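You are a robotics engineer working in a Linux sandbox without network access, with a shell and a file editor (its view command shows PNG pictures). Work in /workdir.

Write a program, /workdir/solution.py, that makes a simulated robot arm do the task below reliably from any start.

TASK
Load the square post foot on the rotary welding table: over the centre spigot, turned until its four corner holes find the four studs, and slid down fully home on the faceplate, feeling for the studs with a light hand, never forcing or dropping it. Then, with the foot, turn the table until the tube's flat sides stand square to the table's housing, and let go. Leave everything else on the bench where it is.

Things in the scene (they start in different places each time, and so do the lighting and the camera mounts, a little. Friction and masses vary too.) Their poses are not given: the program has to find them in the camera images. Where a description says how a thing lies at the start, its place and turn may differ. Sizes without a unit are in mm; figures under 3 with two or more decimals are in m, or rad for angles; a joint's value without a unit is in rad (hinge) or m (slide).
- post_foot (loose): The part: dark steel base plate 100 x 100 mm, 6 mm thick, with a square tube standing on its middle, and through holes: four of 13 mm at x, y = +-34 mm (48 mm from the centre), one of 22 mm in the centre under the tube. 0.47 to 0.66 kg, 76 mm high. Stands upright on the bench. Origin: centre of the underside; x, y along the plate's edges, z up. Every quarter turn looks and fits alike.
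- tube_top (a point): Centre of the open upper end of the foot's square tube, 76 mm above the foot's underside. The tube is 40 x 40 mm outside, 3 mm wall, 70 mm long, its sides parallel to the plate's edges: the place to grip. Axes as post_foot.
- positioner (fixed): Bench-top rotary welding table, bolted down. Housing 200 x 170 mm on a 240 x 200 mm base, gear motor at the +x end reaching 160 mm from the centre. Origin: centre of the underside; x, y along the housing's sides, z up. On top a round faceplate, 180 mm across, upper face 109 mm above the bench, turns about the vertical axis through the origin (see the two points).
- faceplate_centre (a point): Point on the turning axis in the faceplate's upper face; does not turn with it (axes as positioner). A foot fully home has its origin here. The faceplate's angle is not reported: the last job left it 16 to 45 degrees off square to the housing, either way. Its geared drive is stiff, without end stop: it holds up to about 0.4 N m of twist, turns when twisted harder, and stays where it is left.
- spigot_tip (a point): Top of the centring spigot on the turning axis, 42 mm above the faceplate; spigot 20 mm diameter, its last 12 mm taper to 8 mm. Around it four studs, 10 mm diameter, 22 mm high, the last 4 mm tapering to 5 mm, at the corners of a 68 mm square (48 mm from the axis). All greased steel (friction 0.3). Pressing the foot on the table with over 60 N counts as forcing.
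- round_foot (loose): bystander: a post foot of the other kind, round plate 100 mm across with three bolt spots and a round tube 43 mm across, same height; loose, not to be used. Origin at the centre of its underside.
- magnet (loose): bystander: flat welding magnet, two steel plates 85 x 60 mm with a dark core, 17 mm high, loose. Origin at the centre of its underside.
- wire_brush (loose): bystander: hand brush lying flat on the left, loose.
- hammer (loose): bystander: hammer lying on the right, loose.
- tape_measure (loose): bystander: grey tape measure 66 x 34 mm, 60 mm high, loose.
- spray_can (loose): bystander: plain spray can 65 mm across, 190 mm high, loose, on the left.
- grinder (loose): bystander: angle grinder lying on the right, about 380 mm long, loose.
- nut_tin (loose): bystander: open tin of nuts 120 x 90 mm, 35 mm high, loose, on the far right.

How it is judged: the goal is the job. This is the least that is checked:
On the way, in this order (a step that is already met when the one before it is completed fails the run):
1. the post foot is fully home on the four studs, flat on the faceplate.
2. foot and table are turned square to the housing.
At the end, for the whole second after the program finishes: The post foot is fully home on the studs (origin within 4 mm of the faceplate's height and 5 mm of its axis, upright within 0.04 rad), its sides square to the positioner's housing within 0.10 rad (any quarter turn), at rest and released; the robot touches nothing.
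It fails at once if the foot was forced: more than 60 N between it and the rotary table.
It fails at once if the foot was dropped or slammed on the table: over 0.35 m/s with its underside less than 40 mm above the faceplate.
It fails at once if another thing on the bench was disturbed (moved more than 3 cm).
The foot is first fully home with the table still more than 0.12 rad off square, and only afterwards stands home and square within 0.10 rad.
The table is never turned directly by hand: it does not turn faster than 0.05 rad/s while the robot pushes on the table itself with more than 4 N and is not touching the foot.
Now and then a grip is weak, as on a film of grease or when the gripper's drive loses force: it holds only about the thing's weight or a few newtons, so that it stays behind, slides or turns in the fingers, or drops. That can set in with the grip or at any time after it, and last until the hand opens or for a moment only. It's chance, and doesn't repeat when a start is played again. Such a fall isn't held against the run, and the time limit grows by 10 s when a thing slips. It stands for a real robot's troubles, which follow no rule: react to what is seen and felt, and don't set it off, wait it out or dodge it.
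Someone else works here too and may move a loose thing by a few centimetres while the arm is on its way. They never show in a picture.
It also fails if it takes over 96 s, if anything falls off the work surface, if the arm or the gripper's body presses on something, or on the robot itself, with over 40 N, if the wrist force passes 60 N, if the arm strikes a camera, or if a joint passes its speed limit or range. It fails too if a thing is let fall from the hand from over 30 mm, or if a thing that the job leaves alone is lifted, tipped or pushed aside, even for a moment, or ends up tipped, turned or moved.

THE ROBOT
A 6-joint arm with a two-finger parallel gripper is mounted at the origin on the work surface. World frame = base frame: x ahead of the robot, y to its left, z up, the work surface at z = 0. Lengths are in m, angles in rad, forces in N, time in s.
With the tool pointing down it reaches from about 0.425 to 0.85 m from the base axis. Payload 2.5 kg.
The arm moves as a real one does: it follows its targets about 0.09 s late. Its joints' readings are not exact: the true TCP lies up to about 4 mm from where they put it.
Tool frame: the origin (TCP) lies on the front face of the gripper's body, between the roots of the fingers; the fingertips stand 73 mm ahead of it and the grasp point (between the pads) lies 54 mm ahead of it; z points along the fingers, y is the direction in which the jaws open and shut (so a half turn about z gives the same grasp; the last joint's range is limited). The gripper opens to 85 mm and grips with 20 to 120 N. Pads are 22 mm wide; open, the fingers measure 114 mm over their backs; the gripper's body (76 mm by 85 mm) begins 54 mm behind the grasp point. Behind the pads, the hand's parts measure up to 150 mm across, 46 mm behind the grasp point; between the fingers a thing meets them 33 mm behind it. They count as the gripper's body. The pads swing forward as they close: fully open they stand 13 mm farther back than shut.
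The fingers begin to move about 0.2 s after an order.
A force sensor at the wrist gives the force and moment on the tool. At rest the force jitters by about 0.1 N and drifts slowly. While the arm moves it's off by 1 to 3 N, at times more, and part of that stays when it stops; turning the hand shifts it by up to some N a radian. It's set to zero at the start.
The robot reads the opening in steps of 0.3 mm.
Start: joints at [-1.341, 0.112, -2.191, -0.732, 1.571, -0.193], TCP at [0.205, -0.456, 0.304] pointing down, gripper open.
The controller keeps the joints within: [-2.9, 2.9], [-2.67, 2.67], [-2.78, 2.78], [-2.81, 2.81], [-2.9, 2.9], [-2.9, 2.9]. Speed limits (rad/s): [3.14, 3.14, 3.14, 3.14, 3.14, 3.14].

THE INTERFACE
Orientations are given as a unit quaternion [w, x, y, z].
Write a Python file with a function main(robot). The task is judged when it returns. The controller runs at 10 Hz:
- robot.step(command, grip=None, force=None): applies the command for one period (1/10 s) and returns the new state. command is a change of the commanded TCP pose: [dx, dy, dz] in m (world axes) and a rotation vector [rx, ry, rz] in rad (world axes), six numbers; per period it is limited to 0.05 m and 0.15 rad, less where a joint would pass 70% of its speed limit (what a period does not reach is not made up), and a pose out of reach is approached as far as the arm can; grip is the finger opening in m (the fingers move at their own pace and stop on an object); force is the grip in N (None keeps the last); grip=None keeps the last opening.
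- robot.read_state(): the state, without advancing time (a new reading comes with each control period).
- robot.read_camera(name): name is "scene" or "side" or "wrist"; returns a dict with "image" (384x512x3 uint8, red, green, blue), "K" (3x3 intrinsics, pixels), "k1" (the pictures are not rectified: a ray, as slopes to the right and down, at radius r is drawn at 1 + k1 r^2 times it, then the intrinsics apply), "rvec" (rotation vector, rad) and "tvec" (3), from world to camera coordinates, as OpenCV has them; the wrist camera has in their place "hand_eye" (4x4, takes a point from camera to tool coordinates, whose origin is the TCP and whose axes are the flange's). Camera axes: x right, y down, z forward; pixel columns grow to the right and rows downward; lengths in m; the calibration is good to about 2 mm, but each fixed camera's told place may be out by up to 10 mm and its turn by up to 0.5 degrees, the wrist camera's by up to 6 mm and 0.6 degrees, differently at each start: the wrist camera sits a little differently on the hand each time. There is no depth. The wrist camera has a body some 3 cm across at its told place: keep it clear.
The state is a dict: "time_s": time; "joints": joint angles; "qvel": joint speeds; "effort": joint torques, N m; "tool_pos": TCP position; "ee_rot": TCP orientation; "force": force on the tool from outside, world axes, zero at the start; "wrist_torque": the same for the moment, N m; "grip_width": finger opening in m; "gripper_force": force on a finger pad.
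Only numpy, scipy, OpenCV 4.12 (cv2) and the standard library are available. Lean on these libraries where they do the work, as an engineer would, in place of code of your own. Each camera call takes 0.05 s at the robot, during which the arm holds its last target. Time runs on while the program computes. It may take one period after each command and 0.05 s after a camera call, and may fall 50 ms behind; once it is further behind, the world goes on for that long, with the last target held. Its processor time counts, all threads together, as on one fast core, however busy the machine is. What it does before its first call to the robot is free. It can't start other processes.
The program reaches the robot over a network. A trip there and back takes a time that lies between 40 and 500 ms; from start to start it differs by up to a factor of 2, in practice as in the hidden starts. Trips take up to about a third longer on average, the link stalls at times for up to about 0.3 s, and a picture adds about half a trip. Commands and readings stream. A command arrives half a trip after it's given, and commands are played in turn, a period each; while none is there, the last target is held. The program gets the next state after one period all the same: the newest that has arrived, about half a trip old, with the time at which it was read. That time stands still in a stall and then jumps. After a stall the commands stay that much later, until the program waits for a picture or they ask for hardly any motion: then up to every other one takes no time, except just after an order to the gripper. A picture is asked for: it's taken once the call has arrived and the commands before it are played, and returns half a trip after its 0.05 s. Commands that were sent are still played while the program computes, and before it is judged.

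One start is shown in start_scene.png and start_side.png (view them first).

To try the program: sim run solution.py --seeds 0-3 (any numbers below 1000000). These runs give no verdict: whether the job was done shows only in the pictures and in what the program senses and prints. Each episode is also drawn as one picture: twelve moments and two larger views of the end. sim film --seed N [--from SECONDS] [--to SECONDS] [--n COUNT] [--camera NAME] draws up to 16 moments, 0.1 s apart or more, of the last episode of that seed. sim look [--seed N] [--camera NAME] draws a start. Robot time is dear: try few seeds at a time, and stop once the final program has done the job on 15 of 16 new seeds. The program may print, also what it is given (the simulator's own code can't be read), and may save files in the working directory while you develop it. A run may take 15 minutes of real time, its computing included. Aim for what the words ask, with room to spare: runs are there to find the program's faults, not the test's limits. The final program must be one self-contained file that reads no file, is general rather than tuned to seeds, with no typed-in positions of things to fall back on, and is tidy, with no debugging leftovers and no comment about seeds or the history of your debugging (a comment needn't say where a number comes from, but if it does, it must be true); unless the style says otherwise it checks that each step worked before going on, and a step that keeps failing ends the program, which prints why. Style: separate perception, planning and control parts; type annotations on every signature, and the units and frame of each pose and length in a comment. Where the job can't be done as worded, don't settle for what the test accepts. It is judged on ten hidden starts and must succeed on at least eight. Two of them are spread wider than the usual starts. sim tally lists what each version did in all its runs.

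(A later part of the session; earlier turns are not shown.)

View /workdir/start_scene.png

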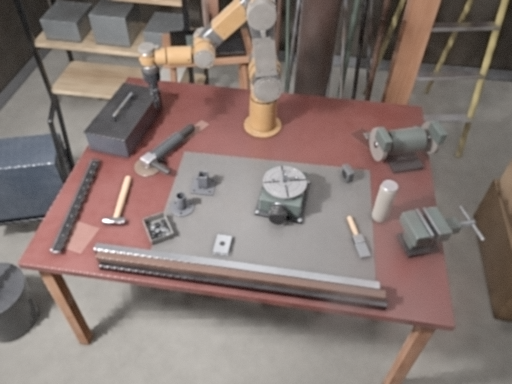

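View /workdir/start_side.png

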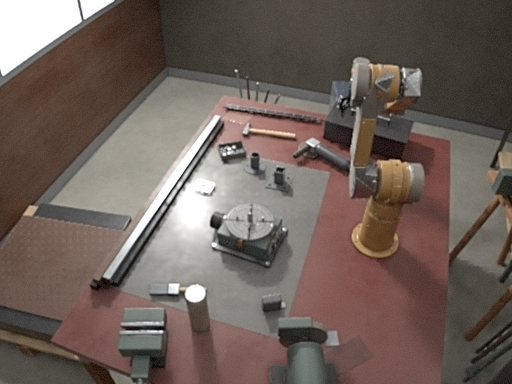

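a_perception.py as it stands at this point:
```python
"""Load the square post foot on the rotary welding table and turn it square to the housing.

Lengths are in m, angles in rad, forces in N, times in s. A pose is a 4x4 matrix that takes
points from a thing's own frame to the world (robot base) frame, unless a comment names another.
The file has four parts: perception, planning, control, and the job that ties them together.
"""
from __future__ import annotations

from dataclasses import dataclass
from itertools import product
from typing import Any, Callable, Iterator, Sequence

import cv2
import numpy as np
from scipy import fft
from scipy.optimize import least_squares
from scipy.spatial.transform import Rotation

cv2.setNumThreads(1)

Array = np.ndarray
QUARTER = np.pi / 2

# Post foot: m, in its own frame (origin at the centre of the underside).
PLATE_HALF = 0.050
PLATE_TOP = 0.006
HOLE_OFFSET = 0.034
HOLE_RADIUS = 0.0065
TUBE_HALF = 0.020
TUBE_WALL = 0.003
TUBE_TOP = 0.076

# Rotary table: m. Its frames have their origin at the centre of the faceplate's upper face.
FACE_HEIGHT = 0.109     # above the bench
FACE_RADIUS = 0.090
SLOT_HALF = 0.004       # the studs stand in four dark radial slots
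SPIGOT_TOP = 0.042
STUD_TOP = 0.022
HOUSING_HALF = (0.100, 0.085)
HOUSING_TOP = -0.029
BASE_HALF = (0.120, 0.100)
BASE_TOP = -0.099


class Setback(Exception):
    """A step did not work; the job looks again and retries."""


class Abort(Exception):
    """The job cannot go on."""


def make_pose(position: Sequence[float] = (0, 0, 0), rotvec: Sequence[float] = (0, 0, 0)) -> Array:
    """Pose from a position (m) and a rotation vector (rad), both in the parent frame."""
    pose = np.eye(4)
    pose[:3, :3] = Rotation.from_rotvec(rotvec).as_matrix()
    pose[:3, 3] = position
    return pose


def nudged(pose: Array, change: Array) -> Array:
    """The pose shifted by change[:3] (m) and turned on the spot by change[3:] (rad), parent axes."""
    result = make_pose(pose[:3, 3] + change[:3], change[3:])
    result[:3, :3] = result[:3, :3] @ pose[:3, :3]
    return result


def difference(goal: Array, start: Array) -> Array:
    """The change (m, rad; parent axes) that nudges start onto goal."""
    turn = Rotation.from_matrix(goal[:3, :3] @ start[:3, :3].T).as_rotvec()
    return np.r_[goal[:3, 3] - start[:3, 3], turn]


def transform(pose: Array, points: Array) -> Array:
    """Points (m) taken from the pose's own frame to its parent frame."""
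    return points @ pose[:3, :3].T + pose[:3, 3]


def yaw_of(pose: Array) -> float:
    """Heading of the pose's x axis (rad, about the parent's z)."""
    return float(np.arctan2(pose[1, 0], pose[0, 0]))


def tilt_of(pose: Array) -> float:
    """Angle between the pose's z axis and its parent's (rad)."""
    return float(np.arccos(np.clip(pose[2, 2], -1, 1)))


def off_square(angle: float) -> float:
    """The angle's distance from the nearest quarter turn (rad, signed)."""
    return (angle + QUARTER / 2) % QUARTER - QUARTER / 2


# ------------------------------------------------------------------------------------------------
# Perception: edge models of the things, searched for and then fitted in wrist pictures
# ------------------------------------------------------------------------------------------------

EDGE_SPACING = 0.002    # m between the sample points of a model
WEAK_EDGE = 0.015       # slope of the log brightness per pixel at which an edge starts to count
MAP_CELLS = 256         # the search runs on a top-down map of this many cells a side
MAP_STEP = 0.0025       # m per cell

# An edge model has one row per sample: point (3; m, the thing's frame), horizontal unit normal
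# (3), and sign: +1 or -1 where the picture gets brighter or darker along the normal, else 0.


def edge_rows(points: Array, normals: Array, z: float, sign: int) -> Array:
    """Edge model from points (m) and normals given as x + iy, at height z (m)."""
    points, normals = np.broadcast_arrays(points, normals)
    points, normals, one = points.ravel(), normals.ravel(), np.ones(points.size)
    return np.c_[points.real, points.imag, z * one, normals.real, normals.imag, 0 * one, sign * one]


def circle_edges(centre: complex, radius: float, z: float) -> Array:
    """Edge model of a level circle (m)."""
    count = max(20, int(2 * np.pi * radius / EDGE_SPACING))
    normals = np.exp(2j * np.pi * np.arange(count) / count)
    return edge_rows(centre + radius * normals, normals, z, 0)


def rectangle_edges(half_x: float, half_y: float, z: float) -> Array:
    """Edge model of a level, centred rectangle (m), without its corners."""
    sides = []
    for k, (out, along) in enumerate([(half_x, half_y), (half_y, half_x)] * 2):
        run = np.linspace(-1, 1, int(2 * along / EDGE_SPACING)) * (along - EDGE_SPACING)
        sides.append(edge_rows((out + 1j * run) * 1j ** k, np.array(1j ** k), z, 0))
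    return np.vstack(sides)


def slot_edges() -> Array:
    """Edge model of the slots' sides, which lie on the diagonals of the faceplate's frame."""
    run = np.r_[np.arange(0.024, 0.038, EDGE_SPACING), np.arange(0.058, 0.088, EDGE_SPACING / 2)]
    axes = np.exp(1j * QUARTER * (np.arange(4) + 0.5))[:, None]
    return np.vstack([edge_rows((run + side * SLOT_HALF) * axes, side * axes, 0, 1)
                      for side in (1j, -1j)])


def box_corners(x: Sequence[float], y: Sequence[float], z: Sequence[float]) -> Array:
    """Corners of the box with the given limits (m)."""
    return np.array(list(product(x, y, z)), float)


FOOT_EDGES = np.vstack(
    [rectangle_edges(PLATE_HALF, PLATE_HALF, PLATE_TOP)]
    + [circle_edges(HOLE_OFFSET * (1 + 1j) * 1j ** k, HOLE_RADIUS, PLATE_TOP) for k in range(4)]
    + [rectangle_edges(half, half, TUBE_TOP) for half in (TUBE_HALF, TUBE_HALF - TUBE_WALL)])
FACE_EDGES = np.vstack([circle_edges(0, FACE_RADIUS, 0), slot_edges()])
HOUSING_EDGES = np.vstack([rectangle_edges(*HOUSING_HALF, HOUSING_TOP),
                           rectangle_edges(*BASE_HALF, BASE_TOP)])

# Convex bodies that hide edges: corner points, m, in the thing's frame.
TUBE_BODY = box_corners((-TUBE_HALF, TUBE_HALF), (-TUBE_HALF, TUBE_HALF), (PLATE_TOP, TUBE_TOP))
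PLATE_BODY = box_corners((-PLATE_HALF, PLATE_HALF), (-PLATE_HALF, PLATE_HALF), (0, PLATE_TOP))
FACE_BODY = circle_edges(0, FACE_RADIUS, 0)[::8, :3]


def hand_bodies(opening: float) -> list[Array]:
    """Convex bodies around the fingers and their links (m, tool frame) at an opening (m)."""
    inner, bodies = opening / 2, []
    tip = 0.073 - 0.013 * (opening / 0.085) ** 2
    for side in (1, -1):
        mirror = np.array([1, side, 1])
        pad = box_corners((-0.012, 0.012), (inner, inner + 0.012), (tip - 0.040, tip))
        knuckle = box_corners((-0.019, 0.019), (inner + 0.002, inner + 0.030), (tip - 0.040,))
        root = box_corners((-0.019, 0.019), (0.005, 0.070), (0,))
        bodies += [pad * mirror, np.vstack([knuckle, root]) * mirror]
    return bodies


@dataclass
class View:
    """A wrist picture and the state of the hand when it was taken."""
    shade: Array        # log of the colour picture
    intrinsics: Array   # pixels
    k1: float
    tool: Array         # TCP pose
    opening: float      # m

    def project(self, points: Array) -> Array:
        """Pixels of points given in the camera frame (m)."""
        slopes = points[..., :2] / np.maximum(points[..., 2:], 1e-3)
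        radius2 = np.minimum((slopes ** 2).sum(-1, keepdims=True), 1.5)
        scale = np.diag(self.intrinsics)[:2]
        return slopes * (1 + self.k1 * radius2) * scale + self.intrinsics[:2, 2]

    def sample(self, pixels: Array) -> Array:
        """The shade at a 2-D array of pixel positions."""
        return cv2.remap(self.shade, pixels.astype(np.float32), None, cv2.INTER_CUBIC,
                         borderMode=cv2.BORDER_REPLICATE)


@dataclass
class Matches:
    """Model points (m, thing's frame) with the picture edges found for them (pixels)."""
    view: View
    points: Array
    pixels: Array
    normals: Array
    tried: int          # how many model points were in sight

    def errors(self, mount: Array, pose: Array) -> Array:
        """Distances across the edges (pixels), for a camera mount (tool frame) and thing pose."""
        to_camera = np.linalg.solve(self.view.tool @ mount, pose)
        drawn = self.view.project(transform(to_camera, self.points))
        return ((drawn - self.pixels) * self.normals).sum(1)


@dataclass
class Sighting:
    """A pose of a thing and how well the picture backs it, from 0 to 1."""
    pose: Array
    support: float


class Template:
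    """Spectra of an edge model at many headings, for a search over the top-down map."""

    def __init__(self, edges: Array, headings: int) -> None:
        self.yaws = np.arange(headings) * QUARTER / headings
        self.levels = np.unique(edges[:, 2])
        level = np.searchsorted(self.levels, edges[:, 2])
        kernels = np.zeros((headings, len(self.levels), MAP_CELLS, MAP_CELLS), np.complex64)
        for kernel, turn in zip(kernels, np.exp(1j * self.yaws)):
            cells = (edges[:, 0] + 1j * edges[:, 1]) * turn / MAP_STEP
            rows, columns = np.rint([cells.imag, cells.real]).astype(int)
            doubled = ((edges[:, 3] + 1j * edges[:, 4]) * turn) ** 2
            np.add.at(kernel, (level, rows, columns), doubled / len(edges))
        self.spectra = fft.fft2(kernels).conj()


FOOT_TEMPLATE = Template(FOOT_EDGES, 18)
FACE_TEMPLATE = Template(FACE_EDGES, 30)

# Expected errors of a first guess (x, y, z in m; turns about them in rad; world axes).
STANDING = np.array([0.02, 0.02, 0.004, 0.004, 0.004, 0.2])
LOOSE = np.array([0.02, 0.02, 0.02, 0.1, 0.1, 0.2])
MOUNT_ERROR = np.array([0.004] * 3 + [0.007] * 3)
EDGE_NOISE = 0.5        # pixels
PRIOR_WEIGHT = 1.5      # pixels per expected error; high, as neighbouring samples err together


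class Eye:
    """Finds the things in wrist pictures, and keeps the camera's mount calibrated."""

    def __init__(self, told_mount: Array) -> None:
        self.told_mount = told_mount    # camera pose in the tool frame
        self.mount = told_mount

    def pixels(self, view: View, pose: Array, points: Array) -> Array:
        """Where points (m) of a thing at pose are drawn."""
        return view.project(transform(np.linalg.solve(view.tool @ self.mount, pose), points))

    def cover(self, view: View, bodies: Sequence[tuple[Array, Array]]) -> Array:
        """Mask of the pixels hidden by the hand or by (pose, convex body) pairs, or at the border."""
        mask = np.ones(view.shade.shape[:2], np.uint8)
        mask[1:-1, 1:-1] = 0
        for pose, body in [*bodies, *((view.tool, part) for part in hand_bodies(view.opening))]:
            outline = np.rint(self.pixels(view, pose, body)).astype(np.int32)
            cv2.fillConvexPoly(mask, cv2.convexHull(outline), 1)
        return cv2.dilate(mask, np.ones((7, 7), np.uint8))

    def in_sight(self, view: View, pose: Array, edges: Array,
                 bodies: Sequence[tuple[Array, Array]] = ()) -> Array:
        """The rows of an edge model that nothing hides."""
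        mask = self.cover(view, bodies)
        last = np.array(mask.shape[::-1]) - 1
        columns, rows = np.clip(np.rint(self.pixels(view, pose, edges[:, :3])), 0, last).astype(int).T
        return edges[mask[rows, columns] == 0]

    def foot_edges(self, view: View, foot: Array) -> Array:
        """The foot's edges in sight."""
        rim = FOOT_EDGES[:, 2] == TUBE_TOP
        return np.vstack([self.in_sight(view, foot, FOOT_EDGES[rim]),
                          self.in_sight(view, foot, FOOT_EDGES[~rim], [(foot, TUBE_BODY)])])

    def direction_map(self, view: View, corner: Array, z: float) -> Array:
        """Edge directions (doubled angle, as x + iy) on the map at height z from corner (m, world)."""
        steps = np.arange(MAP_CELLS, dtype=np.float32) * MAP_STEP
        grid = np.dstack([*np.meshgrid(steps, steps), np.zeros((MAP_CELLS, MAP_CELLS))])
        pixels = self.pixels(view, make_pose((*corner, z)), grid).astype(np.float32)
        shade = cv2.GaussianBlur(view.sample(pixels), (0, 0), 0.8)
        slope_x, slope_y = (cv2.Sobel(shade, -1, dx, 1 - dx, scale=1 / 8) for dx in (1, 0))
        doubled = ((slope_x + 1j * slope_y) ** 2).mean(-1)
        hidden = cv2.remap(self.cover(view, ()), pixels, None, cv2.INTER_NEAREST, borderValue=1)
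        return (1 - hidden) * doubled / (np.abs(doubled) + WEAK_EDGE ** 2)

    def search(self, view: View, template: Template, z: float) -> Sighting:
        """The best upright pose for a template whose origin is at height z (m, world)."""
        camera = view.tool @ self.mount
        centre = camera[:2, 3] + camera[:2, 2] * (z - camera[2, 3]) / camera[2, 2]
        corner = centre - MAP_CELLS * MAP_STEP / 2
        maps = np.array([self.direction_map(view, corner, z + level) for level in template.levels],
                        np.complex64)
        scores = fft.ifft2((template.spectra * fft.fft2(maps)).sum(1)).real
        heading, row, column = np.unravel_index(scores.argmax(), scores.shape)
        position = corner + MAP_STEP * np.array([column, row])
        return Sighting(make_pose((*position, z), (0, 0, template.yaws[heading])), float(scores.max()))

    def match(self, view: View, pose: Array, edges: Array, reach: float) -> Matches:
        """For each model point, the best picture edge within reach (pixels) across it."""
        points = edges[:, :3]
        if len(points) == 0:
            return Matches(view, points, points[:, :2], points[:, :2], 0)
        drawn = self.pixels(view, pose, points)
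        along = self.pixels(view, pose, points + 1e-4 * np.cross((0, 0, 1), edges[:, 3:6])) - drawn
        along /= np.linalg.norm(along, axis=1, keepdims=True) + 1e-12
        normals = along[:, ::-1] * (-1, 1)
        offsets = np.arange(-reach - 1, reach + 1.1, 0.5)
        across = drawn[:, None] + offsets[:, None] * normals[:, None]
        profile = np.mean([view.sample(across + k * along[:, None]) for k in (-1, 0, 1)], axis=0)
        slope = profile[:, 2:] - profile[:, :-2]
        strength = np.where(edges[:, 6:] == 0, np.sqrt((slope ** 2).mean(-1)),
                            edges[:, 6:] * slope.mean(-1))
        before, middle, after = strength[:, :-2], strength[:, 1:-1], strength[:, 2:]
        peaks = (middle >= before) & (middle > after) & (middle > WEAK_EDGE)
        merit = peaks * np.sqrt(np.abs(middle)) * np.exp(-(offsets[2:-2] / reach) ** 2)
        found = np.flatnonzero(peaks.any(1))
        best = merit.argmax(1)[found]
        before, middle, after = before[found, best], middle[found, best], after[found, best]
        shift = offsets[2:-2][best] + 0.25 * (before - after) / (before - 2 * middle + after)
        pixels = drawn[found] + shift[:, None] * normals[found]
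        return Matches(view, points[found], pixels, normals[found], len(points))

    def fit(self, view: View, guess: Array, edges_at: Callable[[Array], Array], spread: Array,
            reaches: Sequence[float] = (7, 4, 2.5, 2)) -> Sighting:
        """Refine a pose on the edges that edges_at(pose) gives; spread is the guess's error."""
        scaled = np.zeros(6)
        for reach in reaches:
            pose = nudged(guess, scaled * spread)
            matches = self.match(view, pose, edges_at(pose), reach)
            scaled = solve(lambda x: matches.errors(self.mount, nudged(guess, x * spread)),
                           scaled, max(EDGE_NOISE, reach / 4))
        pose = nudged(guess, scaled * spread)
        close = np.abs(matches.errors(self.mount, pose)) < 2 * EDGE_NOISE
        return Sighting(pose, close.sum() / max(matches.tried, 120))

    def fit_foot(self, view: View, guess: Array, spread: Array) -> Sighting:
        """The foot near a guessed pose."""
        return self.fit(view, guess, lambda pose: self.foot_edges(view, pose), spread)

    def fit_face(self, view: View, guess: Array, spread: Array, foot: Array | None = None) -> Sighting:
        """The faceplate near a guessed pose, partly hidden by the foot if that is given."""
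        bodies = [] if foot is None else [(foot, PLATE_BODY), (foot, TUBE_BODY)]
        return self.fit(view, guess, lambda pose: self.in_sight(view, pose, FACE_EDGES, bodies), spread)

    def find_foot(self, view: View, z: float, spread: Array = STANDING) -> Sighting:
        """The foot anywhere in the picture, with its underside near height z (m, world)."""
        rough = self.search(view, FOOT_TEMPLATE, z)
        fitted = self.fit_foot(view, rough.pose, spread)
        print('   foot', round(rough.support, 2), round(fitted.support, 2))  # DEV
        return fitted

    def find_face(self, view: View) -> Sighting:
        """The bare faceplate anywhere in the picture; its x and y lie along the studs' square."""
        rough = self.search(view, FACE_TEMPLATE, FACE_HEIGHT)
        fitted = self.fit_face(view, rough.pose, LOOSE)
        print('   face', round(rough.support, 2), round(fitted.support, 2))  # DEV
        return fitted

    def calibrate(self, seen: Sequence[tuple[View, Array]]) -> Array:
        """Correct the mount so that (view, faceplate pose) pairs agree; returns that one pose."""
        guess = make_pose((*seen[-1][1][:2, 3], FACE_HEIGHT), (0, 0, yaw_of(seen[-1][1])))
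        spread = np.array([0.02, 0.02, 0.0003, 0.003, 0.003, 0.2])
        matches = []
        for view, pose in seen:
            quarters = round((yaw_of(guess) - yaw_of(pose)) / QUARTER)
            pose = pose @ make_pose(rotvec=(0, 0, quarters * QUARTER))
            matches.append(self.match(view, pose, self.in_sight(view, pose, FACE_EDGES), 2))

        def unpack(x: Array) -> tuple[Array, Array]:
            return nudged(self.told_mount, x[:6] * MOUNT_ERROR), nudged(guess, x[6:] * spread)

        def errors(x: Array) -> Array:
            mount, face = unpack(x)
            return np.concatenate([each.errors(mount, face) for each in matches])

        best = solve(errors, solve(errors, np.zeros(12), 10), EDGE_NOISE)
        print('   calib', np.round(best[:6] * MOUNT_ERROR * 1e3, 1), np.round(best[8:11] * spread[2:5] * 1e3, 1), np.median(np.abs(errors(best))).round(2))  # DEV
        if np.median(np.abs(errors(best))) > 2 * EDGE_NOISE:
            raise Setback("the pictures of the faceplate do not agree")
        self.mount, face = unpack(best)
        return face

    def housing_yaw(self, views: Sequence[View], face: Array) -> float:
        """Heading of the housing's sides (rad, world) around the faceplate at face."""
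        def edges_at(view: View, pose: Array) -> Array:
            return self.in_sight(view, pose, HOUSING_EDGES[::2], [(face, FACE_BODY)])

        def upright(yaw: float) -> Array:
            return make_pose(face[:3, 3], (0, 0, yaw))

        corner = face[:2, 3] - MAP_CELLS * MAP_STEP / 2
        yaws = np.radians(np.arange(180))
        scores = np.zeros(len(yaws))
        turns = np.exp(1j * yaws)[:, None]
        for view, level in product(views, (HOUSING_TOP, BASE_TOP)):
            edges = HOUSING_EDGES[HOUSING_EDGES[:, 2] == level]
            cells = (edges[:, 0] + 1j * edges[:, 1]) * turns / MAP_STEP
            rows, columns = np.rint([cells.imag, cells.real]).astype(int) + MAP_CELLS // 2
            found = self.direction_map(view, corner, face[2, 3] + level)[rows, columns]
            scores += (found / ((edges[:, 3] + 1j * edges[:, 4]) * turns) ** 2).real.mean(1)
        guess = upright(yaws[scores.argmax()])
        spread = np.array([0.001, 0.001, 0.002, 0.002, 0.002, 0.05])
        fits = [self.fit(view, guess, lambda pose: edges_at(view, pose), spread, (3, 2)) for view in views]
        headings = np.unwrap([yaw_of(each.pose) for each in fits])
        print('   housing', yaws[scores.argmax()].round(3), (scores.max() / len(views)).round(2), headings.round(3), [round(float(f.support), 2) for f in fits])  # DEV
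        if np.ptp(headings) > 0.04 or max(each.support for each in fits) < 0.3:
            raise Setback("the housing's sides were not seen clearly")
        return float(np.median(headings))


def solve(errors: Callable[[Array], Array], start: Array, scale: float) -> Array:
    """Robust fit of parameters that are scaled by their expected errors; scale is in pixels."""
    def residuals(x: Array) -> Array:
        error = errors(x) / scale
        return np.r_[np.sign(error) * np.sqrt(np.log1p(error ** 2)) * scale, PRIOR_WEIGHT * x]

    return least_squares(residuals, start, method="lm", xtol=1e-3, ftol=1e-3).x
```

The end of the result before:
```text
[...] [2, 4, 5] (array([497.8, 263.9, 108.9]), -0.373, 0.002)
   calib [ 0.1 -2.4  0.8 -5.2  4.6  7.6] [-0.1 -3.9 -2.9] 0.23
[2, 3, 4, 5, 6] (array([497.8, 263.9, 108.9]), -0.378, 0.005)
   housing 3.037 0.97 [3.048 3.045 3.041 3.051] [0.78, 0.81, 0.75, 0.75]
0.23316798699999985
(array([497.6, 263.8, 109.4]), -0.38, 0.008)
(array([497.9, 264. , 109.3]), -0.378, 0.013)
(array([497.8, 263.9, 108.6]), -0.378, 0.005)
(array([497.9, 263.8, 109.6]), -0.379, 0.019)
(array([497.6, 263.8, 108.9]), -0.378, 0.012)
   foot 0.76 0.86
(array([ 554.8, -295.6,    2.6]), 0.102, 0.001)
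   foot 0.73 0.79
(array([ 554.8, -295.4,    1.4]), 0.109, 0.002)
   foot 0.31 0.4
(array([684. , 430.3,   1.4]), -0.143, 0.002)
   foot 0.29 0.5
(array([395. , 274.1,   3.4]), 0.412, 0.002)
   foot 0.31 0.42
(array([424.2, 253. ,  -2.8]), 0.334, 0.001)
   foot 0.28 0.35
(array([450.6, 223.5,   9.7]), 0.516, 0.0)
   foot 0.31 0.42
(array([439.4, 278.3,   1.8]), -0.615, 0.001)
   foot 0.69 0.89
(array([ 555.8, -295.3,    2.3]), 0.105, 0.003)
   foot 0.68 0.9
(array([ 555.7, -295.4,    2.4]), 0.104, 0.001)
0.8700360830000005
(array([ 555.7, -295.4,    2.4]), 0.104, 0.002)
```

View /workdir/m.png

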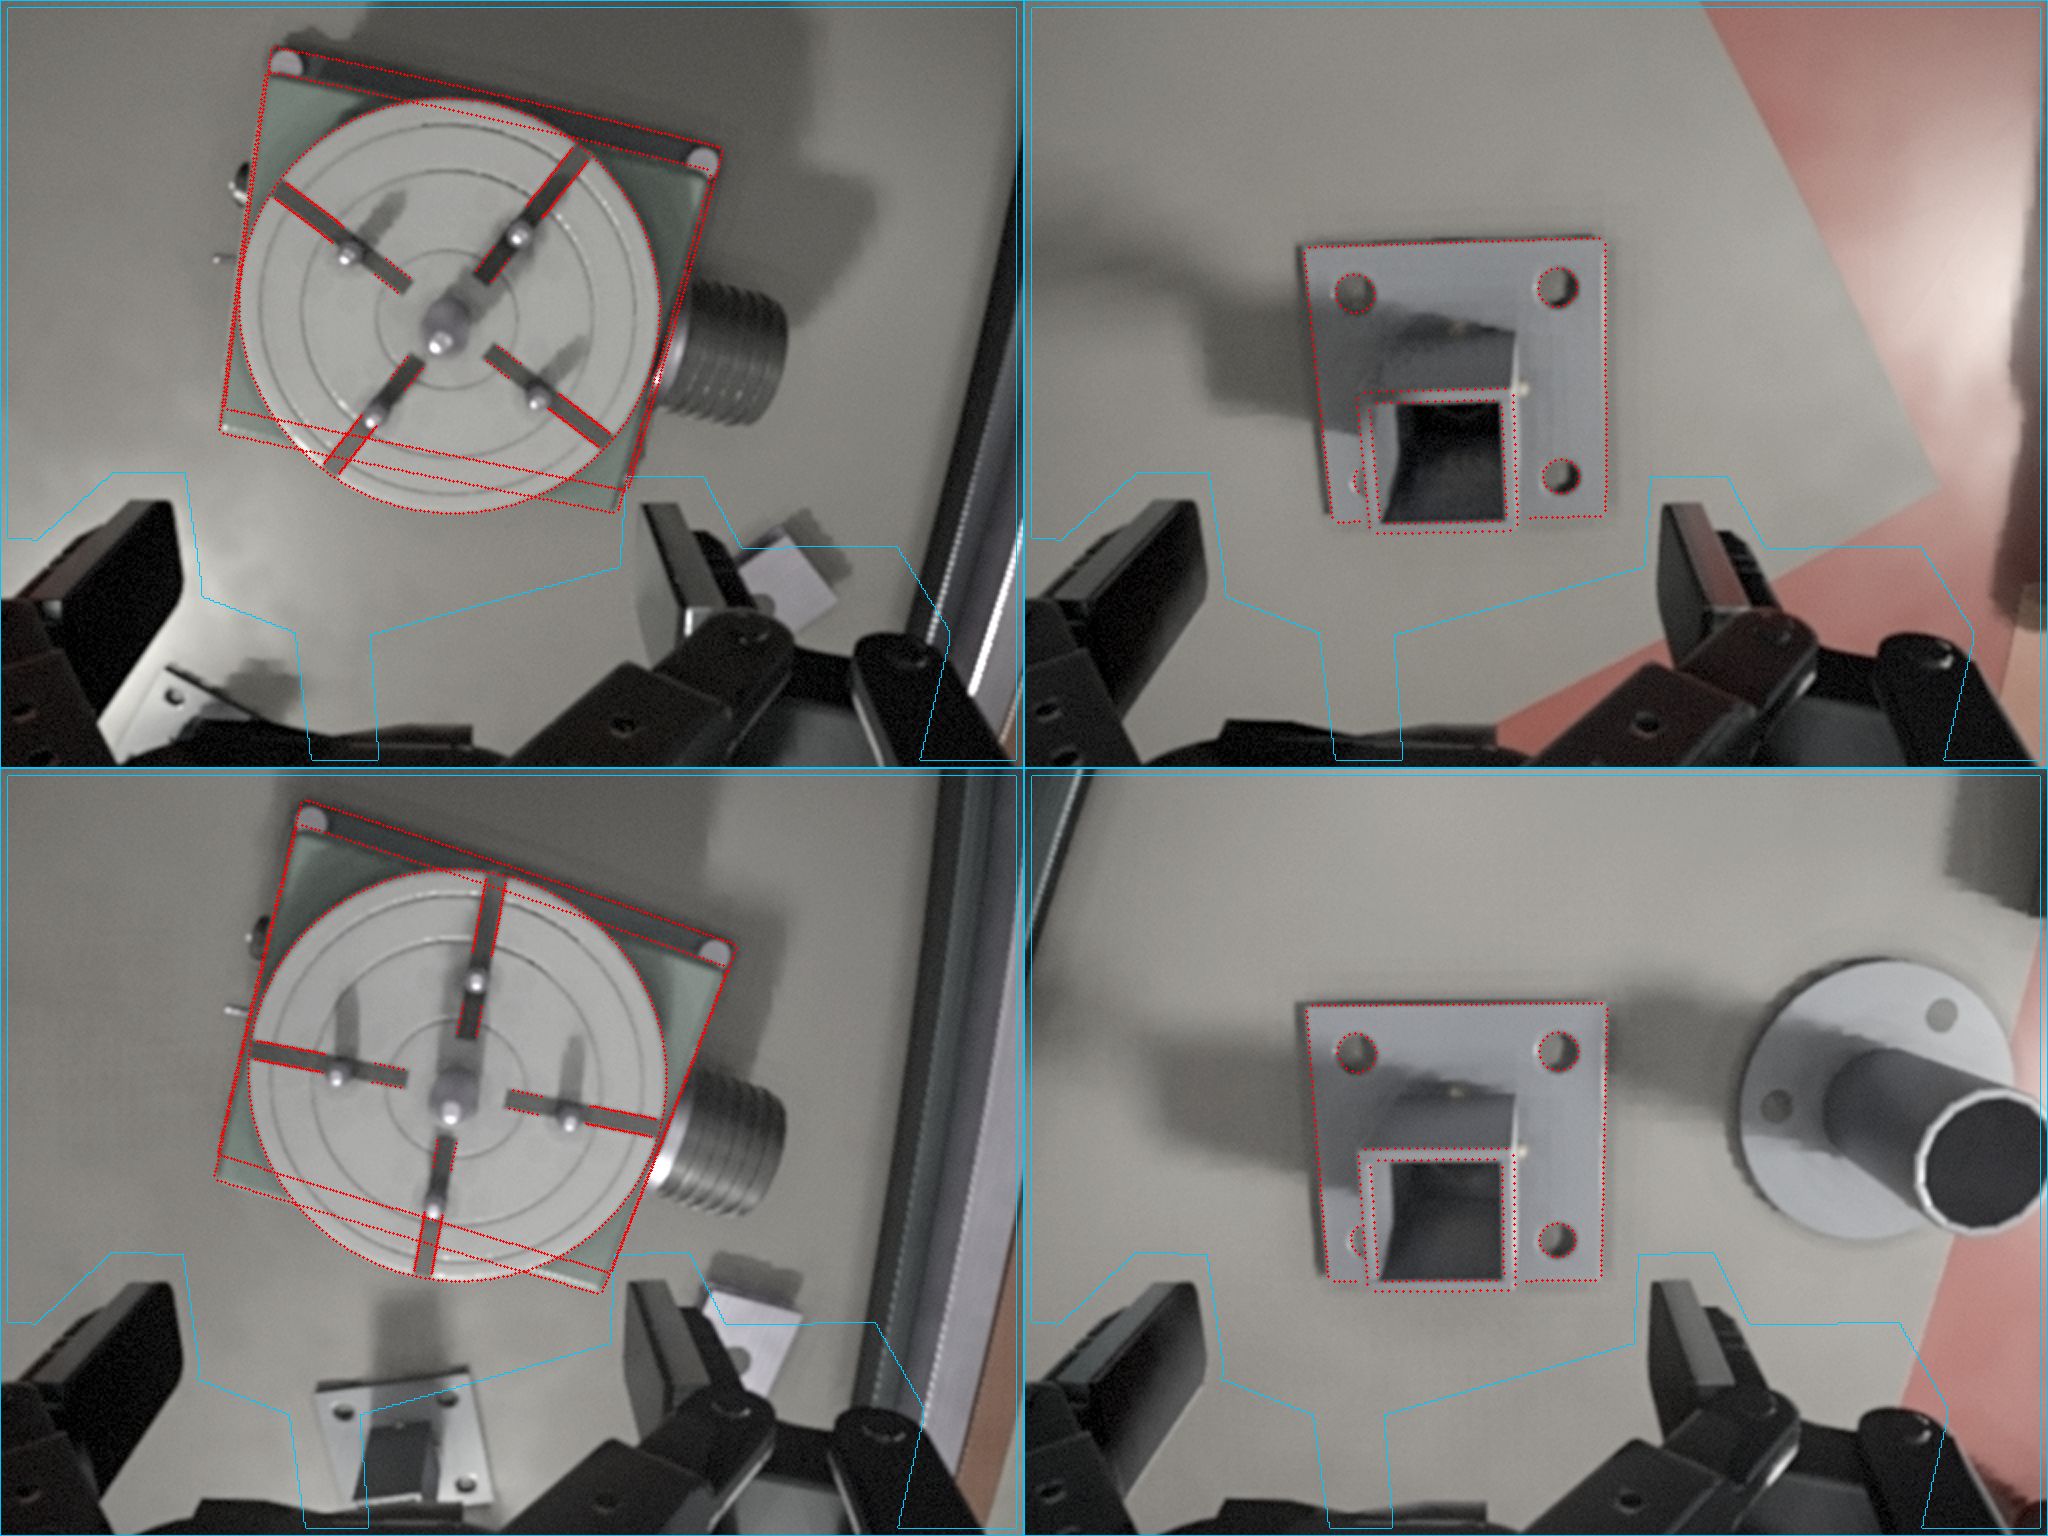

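```bash
cd /workdir; python3 - <<'E'
s=open('a_perception.py').read()
s=s.replace("""        knuckle = box_corners((-0.019, 0.019), (inner + 0.002, inner + 0.030), (tip - 0.040,))
        root = box_corners((-0.019, 0.019), (0.005, 0.070), (0,))""","""        knuckle = box_corners((-0.016, 0.016), (inner + 0.004, inner + 0.030), (tip - 0.042,))
        root = box_corners((-0.016, 0.016), (0.020, 0.070), (0,))""")
s=s.replace("""# DEV
        return fitted""","""# DEV
        return Sighting(fitted.pose, (rough.support + fitted.support) / 2)""")
open('a_perception.py','w').write(s)
E
cat > b_rest.py <<'E'


# ------------------------------------------------------------------------------------------------
# Planning: where the tool has to be (all TCP poses in the world frame)
# ------------------------------------------------------------------------------------------------

PERIOD = 0.1            # s per command
GRIP_HEIGHT = 0.108     # m from the foot's underside up to the TCP: the pads lie fully on the tube
ABOVE_TUBE = 0.045      # m above the grip pose, where the open fingertips still clear the tube
LOOK_RISE = 0.090       # m above the grip pose, for a picture of the whole foot
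CARRY_HEIGHT = FACE_HEIGHT + SPIGOT_TOP + 0.025     # m, the foot's underside above the bench
TOOL_DOWN = make_pose(rotvec=(np.pi, 0, 0))


def azimuth_of(pose: Array) -> float:
    """Direction from the robot's base to the pose (rad)."""
    return float(np.arctan2(pose[1, 3], pose[0, 3]))


def raised(pose: Array, rise: float) -> Array:
    """The pose moved straight up by rise (m)."""
    return make_pose((0, 0, rise)) @ pose


def facing(pose: Array, yaw: float) -> Array:
    """Of the four like quarter turns of a pose, the one whose heading is nearest yaw (rad)."""
    return pose @ make_pose(rotvec=(0, 0, QUARTER * round((yaw - yaw_of(pose)) / QUARTER)))


def survey_poses() -> list[Array]:
    """Poses from which the wrist camera covers the ring the arm reaches, the front part first."""
    outward = make_pose((0.56, 0, 0.52)) @ TOOL_DOWN @ make_pose(rotvec=(0, 0.2, 0))
    return [make_pose(rotvec=(0, 0, azimuth)) @ outward for azimuth in (-0.5, -0.05, 0.4, 0.85, -0.95)]


def calibration_poses(face: Array) -> list[Array]:
    """Poses above the faceplate with the hand turned both ways, which shows up mount errors."""
    return [make_pose((*face[:2, 3], FACE_HEIGHT + rise), (0, 0, azimuth_of(face) + turn)) @ TOOL_DOWN
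            for rise, turn in ((0.26, 0.9), (0.22, -0.9))]


def grip_pose(foot: Array, yaw: float) -> Array:
    """Tool pose that grips the foot's tube, with the hand's heading near yaw (rad)."""
    return facing(foot, yaw) @ make_pose((0, 0, GRIP_HEIGHT)) @ TOOL_DOWN


def levelled(pose: Array) -> Array:
    """The pose set upright on the spot."""
    return make_pose(pose[:3, 3], (0, 0, yaw_of(pose)))


def eased(duration: float) -> Array:
    """Fractions of the way after each period of a smooth move of about duration (s)."""
    count = max(2, int(np.ceil(duration / PERIOD)))
    return (1 - np.cos(np.pi * np.arange(1, count + 1) / count)) / 2


def path(start: Array, goal: Array, speed: float, turn_speed: float) -> Iterator[Array]:
    """Poses, one a period, on an arc around the base; speeds are means, in m/s and rad/s."""
    change = difference(goal, start)
    ends = np.array([[np.hypot(*pose[:2, 3]), azimuth_of(pose), pose[2, 3]] for pose in (start, goal)])
    duration = max(np.linalg.norm(change[:3]) / speed, np.linalg.norm(change[3:]) / turn_speed)
    for fraction in eased(duration):
        radius, azimuth, z = ends[0] + fraction * (ends[1] - ends[0])
        pose = nudged(start, fraction * change)
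        pose[:3, 3] = radius * np.cos(azimuth), radius * np.sin(azimuth), z
        yield pose


def is_home(foot: Array, face: Array) -> bool:
    """Whether a foot at this pose lies flat on the faceplate, around the spigot."""
    offset = foot[:3, 3] - face[:3, 3]
    return bool(np.hypot(*offset[:2]) < 0.004 and abs(offset[2]) < HOME_MARGIN and tilt_of(foot) < 0.035)


# ------------------------------------------------------------------------------------------------
# Control: moves, the gripper, and moves by feel
# ------------------------------------------------------------------------------------------------

OPEN = 0.085            # m
HOLD_FORCE = 60.0       # N
HOME_MARGIN = 0.0045    # m; the measured height within which the foot counts as down
TOUCH = 7.0             # N of change that count as contact
PRESS = 12.0            # N of change when seating; about half is the foot's weight being taken
BUMP = 20.0             # N of change that stop a move
YIELD_GAIN = 1.5e-5     # m per period per N of sideways force
PRESS_GAIN = 2.5e-5     # m per period per N short of PRESS


class Arm:
    """The robot, with a record of the commanded TCP pose."""

    def __init__(self, robot: Any) -> None:
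        self.robot = robot
        self.state = robot.read_state()
        self.target = self.pose

    @property
    def pose(self) -> Array:
        """The TCP pose last read."""
        turn = Rotation.from_quat(np.roll(self.state["ee_rot"], -1))
        return make_pose(self.state["tool_pos"], turn.as_rotvec())

    @property
    def force(self) -> Array:
        """Force on the tool (N, world axes)."""
        return np.array(self.state["force"])

    @property
    def holding(self) -> bool:
        """Whether the fingers are stopped by something about as wide as the tube."""
        return 0.034 < self.state["grip_width"] < 0.058

    def step(self, target: Array, grip: float | None = None, force: float | None = None) -> None:
        """Command a TCP pose, and maybe an opening (m) and a grip force (N), for one period."""
        self.state = self.robot.step(difference(target, self.target), grip, force)
        self.target = target

    def settle(self) -> None:
        """Wait until the readings show that the commands are played and the arm is still."""
        for count in range(15):
            self.step(self.target)
            lag = np.abs(difference(self.target, self.pose))
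            arrived = count >= 8 or (lag[:3].max() < 0.001 and lag[3:].max() < 0.003)
            if count >= 1 and arrived and np.abs(self.state["qvel"]).max() < 0.02:
                return

    def move(self, goal: Array, speed: float = 0.25, turn_speed: float = 0.9,
             carrying: bool = False) -> None:
        """Move through free space (m/s, rad/s); backs off and raises on a bump."""
        rest, behind = self.force, [self.target]
        for pose in path(self.target, goal, speed, turn_speed):
            self.step(pose)
            behind.append(pose)
            if np.linalg.norm(self.force - rest) > BUMP:
                for earlier in behind[-2:-9:-1]:
                    self.step(earlier)
                raise Setback("the hand bumped into something")
            if carrying and not self.holding:
                raise Setback("the foot slipped out of the fingers")

    def look(self) -> tuple[View, Array]:
        """A wrist picture taken at rest, and the camera's told pose in the tool frame."""
        self.settle()
        shot = self.robot.read_camera("wrist")
        self.state = self.robot.read_state()
        shade = np.log(shot["image"].astype(np.float32) + 20)
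        view = View(shade, np.array(shot["K"]), shot["k1"], self.pose, self.state["grip_width"])
        return view, np.array(shot["hand_eye"])

    def close(self) -> None:
        """Close the fingers on the tube."""
        self.step(self.target, 0.0, HOLD_FORCE)
        widths = []
        for _ in range(30):
            self.step(self.target)
            widths.append(self.state["grip_width"])
            if len(widths) > 3 and widths[-1] < 0.06 and np.ptp(widths[-4:]) < 0.0005:
                break
        if abs(widths[-1] - 2 * TUBE_HALF) > 0.005:
            raise Setback(f"the fingers closed to {widths[-1] * 1000:.0f} mm, not on the tube's flats")

    def open(self) -> None:
        """Open the fingers fully."""
        self.step(self.target, OPEN)
        for _ in range(30):
            if self.state["grip_width"] > OPEN - 0.005:
                return
            self.step(self.target)
        raise Abort("the fingers do not open")

    def give_way(self, push: Array) -> Array:
        """The level shift for this period (m, world axes) that eases a push on the tool (N)."""
        side = np.r_[push[:2], 0]
        size = np.linalg.norm(side)
        return side / max(size, 1e-9) * min(YIELD_GAIN * max(size - 3, 0), 0.0004)

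    def lower_until_touch(self, depth: float) -> None:
        """Lower the held foot gently until it rests on something, by at most depth (m)."""
        self.settle()
        rest = self.force
        for _ in range(int(depth / 0.0008)):
            if self.force[2] - rest[2] > TOUCH or not self.holding:
                break
            self.step(raised(self.target, -0.0008))
        self.step(self.pose)

    def seat(self, held: Array, face: Array) -> None:
        """Lower the foot (pose held, tool frame) over spigot and studs until it is pressed home."""
        rest = self.force
        pressed = blocked = 0
        twist = 0.0
        for _ in range(250):
            push = self.force - rest
            height = (self.pose @ held)[2, 3] - face[2, 3]
            if not self.holding:
                raise Setback("the foot slipped out of the fingers over the table")
            if np.linalg.norm(push) > 2 * BUMP or height < -0.008:
                break
            touching = push[2] > TOUCH
            pressed = pressed + 1 if touching and height < HOME_MARGIN else 0
            if pressed >= 4:
                return
            blocked += touching and height >= HOME_MARGIN
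            if blocked > (70 if height < STUD_TOP + 0.005 else 12):
                break
            ordered = (self.target @ held)[2, 3] - face[2, 3]
            wary = ordered < 0.005 or any(-0.002 < ordered - top < 0.003 for top in (STUD_TOP, SPIGOT_TOP))
            sink = 0.0004 if wary else 0.0012
            if push[2] > TOUCH / 2 + 1:
                sink = min(sink, PRESS_GAIN * (PRESS - push[2]))
            turn = 0.0
            if touching and blocked > 4 and abs(height - STUD_TOP) < 0.005:
                # Standing on the studs: turn to and fro, ever wider, until the holes find them.
                turn = 0.003 * (blocked - 4) * np.sin((blocked - 4) * np.pi / 15) - twist
                twist += turn
            self.step(nudged(self.target, np.r_[self.give_way(push) - (0, 0, sink), 0, 0, turn]))
        self.step(raised(self.pose, 0.001))
        raise Setback(f"the foot did not seat: it stopped {height * 1000:.0f} mm above the faceplate")

    def turn(self, held: Array, angle: float) -> None:
        """Turn the seated foot (pose held, tool frame) about its axis by angle (rad)."""
        rest = self.force
        for share in np.diff(np.r_[0, eased(max(abs(angle) / 0.3, 0.6))]):
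            push = self.force - rest
            if np.linalg.norm(push) > 1.5 * BUMP:
                raise Setback("the table resists turning")
            foot = nudged(self.target @ held, np.r_[self.give_way(push), 0, 0, share * angle])
            self.step(foot @ np.linalg.inv(held))


# ------------------------------------------------------------------------------------------------
# The job
# ------------------------------------------------------------------------------------------------

FOUND = 0.56            # support at which a search counts as having found its thing
CONFIRMED = 0.6         # support at which a fit from close by is trusted
SQUARE = 0.02           # rad; the turn aims to end within this
SQUARE_ENOUGH = 0.05    # rad; beyond this the released foot is gripped and turned again
ATTEMPTS = 5


class Job:
    """Finds the table, then looks at the foot and does what is left, until the job is done."""

    def __init__(self, robot: Any) -> None:
        self.arm = Arm(robot)
        self.eye: Eye | None = None
        self.face: Array | None = None      # faceplate pose; x and y along the studs' square
        self.housing_yaw = 0.0              # rad, world
        self.foot: Array | None = None      # where the foot last stood, or is expected to
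        self.held: Array | None = None      # foot pose in the tool frame while the hand bears it

    def say(self, text: str) -> None:
        """Print a line of progress."""
        print(f"{self.arm.state['time_s']:5.1f} s  {text}")

    def look(self) -> View:
        """A wrist picture from where the arm is headed."""
        view, told_mount = self.arm.look()
        self.eye = self.eye or Eye(told_mount)
        return view

    def look_from(self, pose: Array) -> View:
        """Move the empty hand to a TCP pose and take a picture."""
        self.arm.move(pose)
        view = self.look()
        self.arm.target = view.tool
        return view

    def find_table(self) -> None:
        """Find the faceplate and the housing's heading, noting the foot if it is passed."""
        feet = []
        for pose in survey_poses():
            view = self.look_from(pose)
            feet.append(self.eye.find_foot(view, 0))
            face = self.eye.find_face(view)
            if face.support > FOUND + 0.1:
                break
        else:
            raise Setback("the rotary table was not found")
        seen = [(view, face.pose)]
        for pose in calibration_poses(face.pose):
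            view = self.look_from(pose)
            face = self.eye.find_face(view)
            if face.support < FOUND:
                raise Setback("the faceplate was not recognised from close by")
            seen.append((view, face.pose))
        pose = self.eye.calibrate(seen)
        self.housing_yaw = self.eye.housing_yaw([view for view, _ in seen], pose)
        self.face = pose
        foot = max(feet, key=lambda each: each.support)
        self.foot = foot.pose if foot.support > FOUND else None
        self.say(f"table at {pose[:2, 3].round(3)}, {self.squaring_turn(pose):+.2f} rad from square")

    def squaring_turn(self, pose: Array) -> float:
        """The smallest turn (rad) that sets a foot or the faceplate square to the housing."""
        return off_square(self.housing_yaw - yaw_of(pose))

    def spot_foot(self, view: View) -> Array | None:
        """The foot's pose if the picture shows it, standing on the bench or on the table."""
        best = self.eye.find_foot(view, 0)
        for rise in (0, STUD_TOP, SPIGOT_TOP):
            if best.support < FOUND + 0.1:
                other = self.eye.find_foot(view, FACE_HEIGHT + rise, LOOSE)
                on_table = np.linalg.norm(other.pose[:3, 3] - self.face[:3, 3]) < FACE_RADIUS + 0.03
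                best = other if on_table and other.support > best.support else best
        return best.pose if best.support > FOUND else None

    def search_foot(self) -> Array:
        """Sweep the bench for the foot, beginning with the nearest viewpoint."""
        here = azimuth_of(self.arm.target)
        self.arm.move(raised(self.arm.target, max(0, 0.33 - self.arm.target[2, 3])))
        for pose in sorted(survey_poses(), key=lambda each: abs(azimuth_of(each) - here)):
            foot = self.spot_foot(self.look_from(pose))
            if foot is not None:
                return foot
        raise Abort("no upright square foot is in sight")

    def inspect_foot(self) -> Array:
        """Go above the foot and measure its pose."""
        for _ in range(3):
            guess = self.search_foot() if self.foot is None else self.foot
            above = raised(grip_pose(levelled(guess), self.hand_yaw(guess)), LOOK_RISE)
            self.travel(above)
            view = self.look_from(above)
            near = self.eye.fit_foot(view, guess, LOOSE)
            self.foot = near.pose if near.support > CONFIRMED + 0.15 else self.spot_foot(view)
            if self.foot is not None and np.linalg.norm((self.foot - guess)[:3, 3]) < 0.05:
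                return self.foot
        raise Setback("the foot could not be made out from close by")

    def hand_yaw(self, foot: Array) -> float:
        """A good heading for the hand at the foot (rad): its present one if it is there already."""
        near = np.linalg.norm((self.arm.target - foot)[:2, 3]) < 0.03
        yaw, azimuth = yaw_of(self.arm.target), azimuth_of(foot)
        return yaw if near and abs(yaw - azimuth) < 1.4 else azimuth

    def travel(self, goal: Array) -> None:
        """Bring the empty hand over a TCP pose, high enough to pass over the loaded table."""
        if np.linalg.norm((goal - self.arm.target)[:2, 3]) > 0.06:
            height = FACE_HEIGHT + SPIGOT_TOP + TUBE_TOP + 0.09
            if self.arm.target[2, 3] < height - 0.005:
                self.arm.move(raised(self.arm.target, height - self.arm.target[2, 3]))
            self.arm.move(raised(goal, max(0, height - goal[2, 3])))

    def grip(self) -> Array:
        """Grip the tube, making sure on the way that it is still there; returns the foot's pose."""
        on_bench = self.foot[2, 3] < 0.02 and tilt_of(self.foot) < 0.05
        for _ in range(3):
            upright = levelled(self.foot) if tilt_of(self.foot) < 0.03 else self.foot
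            goal = grip_pose(upright, self.hand_yaw(self.foot))
            view = self.look_from(goal @ make_pose((0, 0, -ABOVE_TUBE)))
            seen = self.eye.fit_foot(view, upright, STANDING if on_bench else LOOSE)
            if seen.support < CONFIRMED:
                raise Setback("the foot is no longer where it was")
            shift = np.linalg.norm((seen.pose - self.foot)[:3, 3])
            self.foot = seen.pose
            if shift < 0.004:
                break
        else:
            raise Setback("the foot does not keep still")
        upright = levelled(self.foot) if tilt_of(self.foot) < 0.03 else self.foot
        self.arm.move(grip_pose(upright, yaw_of(goal)), speed=0.04)
        self.arm.close()
        return facing(upright, yaw_of(goal))

    def see_held(self, view: View, held: Array) -> Array:
        """The foot's pose in the tool frame, given what it last was."""
        guess = view.tool @ held
        best = self.eye.fit_foot(view, guess, LOOSE)
        for drop in (0.008, 0.016, 0.024):
            if best.support < CONFIRMED + 0.15:
                best = max(best, self.eye.fit_foot(view, raised(guess, -drop), LOOSE),
                           key=lambda each: each.support)
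        print('   held', round(best.support, 2), np.round(difference(best.pose, guess) * 1e3, 1), np.round(np.linalg.solve(view.tool, best.pose)[:3, 3] * 1e3, 1), self.arm.force.round(1))  # DEV
        if best.support < CONFIRMED or not self.arm.holding:
            raise Setback("the foot is not seen in the fingers")
        return np.linalg.solve(view.tool, best.pose)

    def lift(self) -> None:
        """Grip the foot, raise it a little and check that it came along."""
        foot = self.grip()
        self.held = gripped = np.linalg.solve(self.arm.pose, foot)
        self.arm.move(raised(self.arm.target, 0.015), speed=0.04, carrying=True)
        self.held = self.see_held(self.look(), gripped)
        slip = difference(self.held, gripped)
        if abs(slip[2]) > 0.004 or np.linalg.norm(slip[3:5]) > 0.06:
            raise Setback("the foot slid in the fingers as it was lifted")
        self.say("foot lifted")

    def carry_to(self, foot: Array, speed: float) -> None:
        """Move so that the held foot comes to a pose, at a mean speed (m/s)."""
        self.arm.move(foot @ np.linalg.inv(self.held), speed, carrying=True)

    def load(self) -> Array:
        """Carry the foot over the spigot and seat it; returns its pose in the tool frame."""
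        arm = self.arm
        arm.move(raised(arm.target, CARRY_HEIGHT - (arm.target @ self.held)[2, 3]), 0.15, carrying=True)
        home = facing(self.face, azimuth_of(self.face) - self.squaring_turn(self.face) / 2)
        self.carry_to(raised(home, CARRY_HEIGHT - FACE_HEIGHT), 0.2)
        view = self.look()
        self.held = self.see_held(view, self.held)
        spread = np.array([0.001, 0.001, 0.0005, 0.002, 0.002, 0.03])
        face = self.eye.fit_face(view, home, spread, view.tool @ self.held)
        print('   face', round(face.support, 2), np.round(difference(face.pose, home) * 1e3, 1))  # DEV
        if face.support > CONFIRMED:
            home = levelled(face.pose)
        self.carry_to(raised(home, SPIGOT_TOP + 0.006), 0.03)
        arm.settle()
        held, self.held, self.foot = self.held, None, home
        arm.seat(held, home)
        held = self.see_held(self.look(), held)
        print('   seat', np.round(difference(arm.pose @ held, home) * 1e3, 1))  # DEV
        if not is_home(arm.pose @ held, home):
            raise Setback("the foot is not fully home")
        self.say("foot is home")
        return held

    def square_up(self, held: Array) -> None:
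        """Turn foot (pose held, tool frame) and table until they are square to the housing."""
        for _ in range(3):
            angle = self.squaring_turn(self.arm.pose @ held)
            if abs(angle) < SQUARE:
                return
            self.arm.turn(held, angle)
            self.foot = self.arm.target @ held
            held = self.see_held(self.look(), held)
            self.foot = self.arm.pose @ held
            self.say(f"turned by {angle:+.3f} rad, {self.squaring_turn(self.foot):+.3f} left")
            if abs(off_square(yaw_of(held))) > 0.1:
                raise Setback("the foot turned in the fingers")

    def let_go(self) -> None:
        """Set down the foot if the hand still bears it, open the fingers and draw back."""
        arm, held, self.held = self.arm, self.held, None
        if held is not None and arm.holding:
            if np.linalg.norm((arm.target @ held - self.foot)[:3, 3]) > 0.03:
                above = raised(self.foot, CARRY_HEIGHT - self.foot[2, 3])
                arm.move(above @ np.linalg.inv(held), 0.2)
                arm.move(raised(self.foot, 0.035) @ np.linalg.inv(held), 0.15)
            arm.lower_until_touch(0.045)
        elif held is not None:
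            self.foot = None if arm.target[2, 3] > 0.2 else self.foot
        if arm.state["grip_width"] < OPEN - 0.005:
            arm.open()
        if self.foot is not None:
            rise = self.foot[2, 3] + GRIP_HEIGHT + LOOK_RISE - arm.target[2, 3]
            arm.move(raised(arm.target, max(rise, 0)), 0.12)

    def advance(self) -> bool:
        """Look at the foot and do what is left to do; returns True if nothing was."""
        if self.face is None:
            self.find_table()
        foot = self.inspect_foot()
        print('   inspect', np.round(foot[:3, 3] * 1e3, 1), np.round(difference(foot, self.face)[:3] * 1e3, 1), round(tilt_of(foot), 3))  # DEV
        if not is_home(foot, self.face):
            self.lift()
            self.square_up(self.load())
        elif abs(self.squaring_turn(foot)) > SQUARE_ENOUGH:
            foot = self.grip()
            self.square_up(self.see_held(self.look(), np.linalg.solve(self.arm.pose, foot)))
        else:
            self.say(f"done: foot home, {self.squaring_turn(foot):+.3f} rad from square")
            return True
        return False

    def run(self) -> None:
        """Work until a look at the released foot shows it home and square."""
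        for _ in range(ATTEMPTS + 1):
            try:
                if self.advance():
                    return
            except Setback as setback:
                self.say(f"setback: {setback}")
            self.let_go()
        raise Abort(f"the job was not done after {ATTEMPTS} attempts")


def main(robot: Any) -> None:
    """Do the job, or print why it could not be done."""
    job = Job(robot)
    try:
        job.run()
    except (Abort, Setback) as reason:
        job.say(f"giving up: {reason}")
E
cat > c_dev.py <<'E'

import pickle
_main=main
class _Log:
    def __init__(s,r): s.r=r;s.steps=[];s.shots=[]
    def step(s,c,g=None,f=None):
        st=s.r.step(c,g,f); s.steps.append((np.array(c),g,f,st)); return st
    def read_state(s): return s.r.read_state()
    def read_camera(s,n):
        c=s.r.read_camera(n); s.shots.append((c,s.r.read_state())); return c
def main(robot):
    L=_Log(robot)
    try: _main(L)
    finally:
        n='data/run_%d.pkl'%int(L.shots[0][0]['K'][0,2]*1e3); print(n); pickle.dump((L.steps,L.shots),open(n,'wb'))
E
cat > mk.sh <<'E'
cat a_perception.py b_rest.py c_dev.py > dev.py
cat a_perception.py b_rest.py | grep -v '# DEV' > solution.py
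E
sh mk.sh; sim run dev.py --seeds 0-1
```

```text
seed 0: ran (37.24 s, 0.55 s of it while the program computed)
  peaks (forces smoothed over 0.04 s; joint_speed as a share of its limit): {'wrist_N': 13.97, 'joint_speed': 0.52}
  printed:
       foot 0.69 0.91
       face 0.33 0.42
       foot 0.75 0.88
       face 0.46 0.96
       face 0.89 0.98
       face 0.89 0.98
       calib [  3.1  -4.5  -1.6 -14.    3.6   7. ] [-0.  -3.9 -2.2] 0.25
       housing 2.793 0.67 [2.78  2.799 2.799] [0.65, 0.76, 0.75]
      9.9 s  table at [0.558 0.255], +0.46 rad from square
       inspect [ 518.9 -140.7    2.2] [ -39.2 -395.5 -106.8] 0.01
       held 0.92 [-0.   0.1 -0.  -4.4 -7.2 -3.6] [  0.2  -0.7 108. ] [-1.5 -1.2 -5.3]
     17.5 s  foot lifted
       held 0.85 [ 0.   0.8 -1.2 16.6 -4.7 -2. ] [  0.8  -1.2 109.1] [-1.6 -1.3 -5.3]
       face 0.96 [-0.2  0.   0.1  0.1 -0.2  1.8]
       held 0.88 [-0.7 -0.3 -0.3 -2.   5.5  3.6] [  0.   -1.5 109.4] [-7.7 -4.3 11.3]
       seat [0.5 0.3 0.4 0.3 1.8 4.1]
     30.4 s  foot is home
       held 0.87 [ 0.6 -0.1  1.2 -9.  -6.4  0.6] [  0.2  -0.9 108.3] [-8.1 -2.6 12.1]
     33.2 s  turned by +0.456 rad, +0.006 left
       inspect [559.1 254.7 109.4] [ 1.  -0.1  0.4] 0.004
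     35.8 s  done: foot home, +0.011 rad from square
    data/run_253771.pkl
seed 1: ran (38.24 s, 0.54 s of it while the program computed)
  peaks (forces smoothed over 0.04 s; joint_speed as a share of its limit): {'wrist_N': 16.36, 'joint_speed': 0.45}
  printed:
       foot 0.67 0.87
       face 0.29 0.5
       foot 0.65 0.88
       face 0.33 1.0
       face 0.87 0.99
       face 0.88 0.99
       calib [ 2.3  2.6 -2.2 -7.3  3.9  7.8] [-0.  -2.2  1.3] 0.2
       housing 0.297 0.79 [0.297 0.309 0.303] [0.76, 0.7, 0.74]
      9.5 s  table at [0.439 0.243], -0.61 rad from square
       foot 0.69 0.83
       inspect [ 627.2 -242.1    0.7] [ 188.6 -484.7 -108.3] 0.005
       held 0.91 [ 0.6  0.7  0.3  3.8 -0.7 -4.3] [  0.9  -0.9 107. ] [ 0.5  0.7 -5.9]
     17.8 s  foot lifted
       held 0.86 [  0.6   0.7  -0.1   5.7 -13.7   3.1] [  1.9  -0.9 107.1] [ 0.   1.5 -5.8]
       face 0.97 [-0.2  0.  -0.1  0.5  0.2 -0.5]
       held 0.89 [-0.4 -0.6  0.  -6.1  4.6  0.7] [  1.1  -0.8 107.1] [-5.9 -1.   9.6]
       seat [ 0.1 -0.3  1.6 -8.2  2.8  0.8]
     30.8 s  foot is home
       held 0.89 [-0.1 -0.1  0.1  2.6  1.2  1.6] [  1.   -0.8 107. ] [-7.2  0.8 14.9]
     34.0 s  turned by -0.608 rad, -0.004 left
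       inspect [439.1 243.  109.7] [0.6 0.4 0.7] 0.005
     36.9 s  done: foot home, -0.002 rad from square
    data/run_253771.pkl
seed 0 drawn, picture: /workdir/pics/film_9_0.png
seed 1 drawn, picture: /workdir/pics/film_9_1.png
2 run
```

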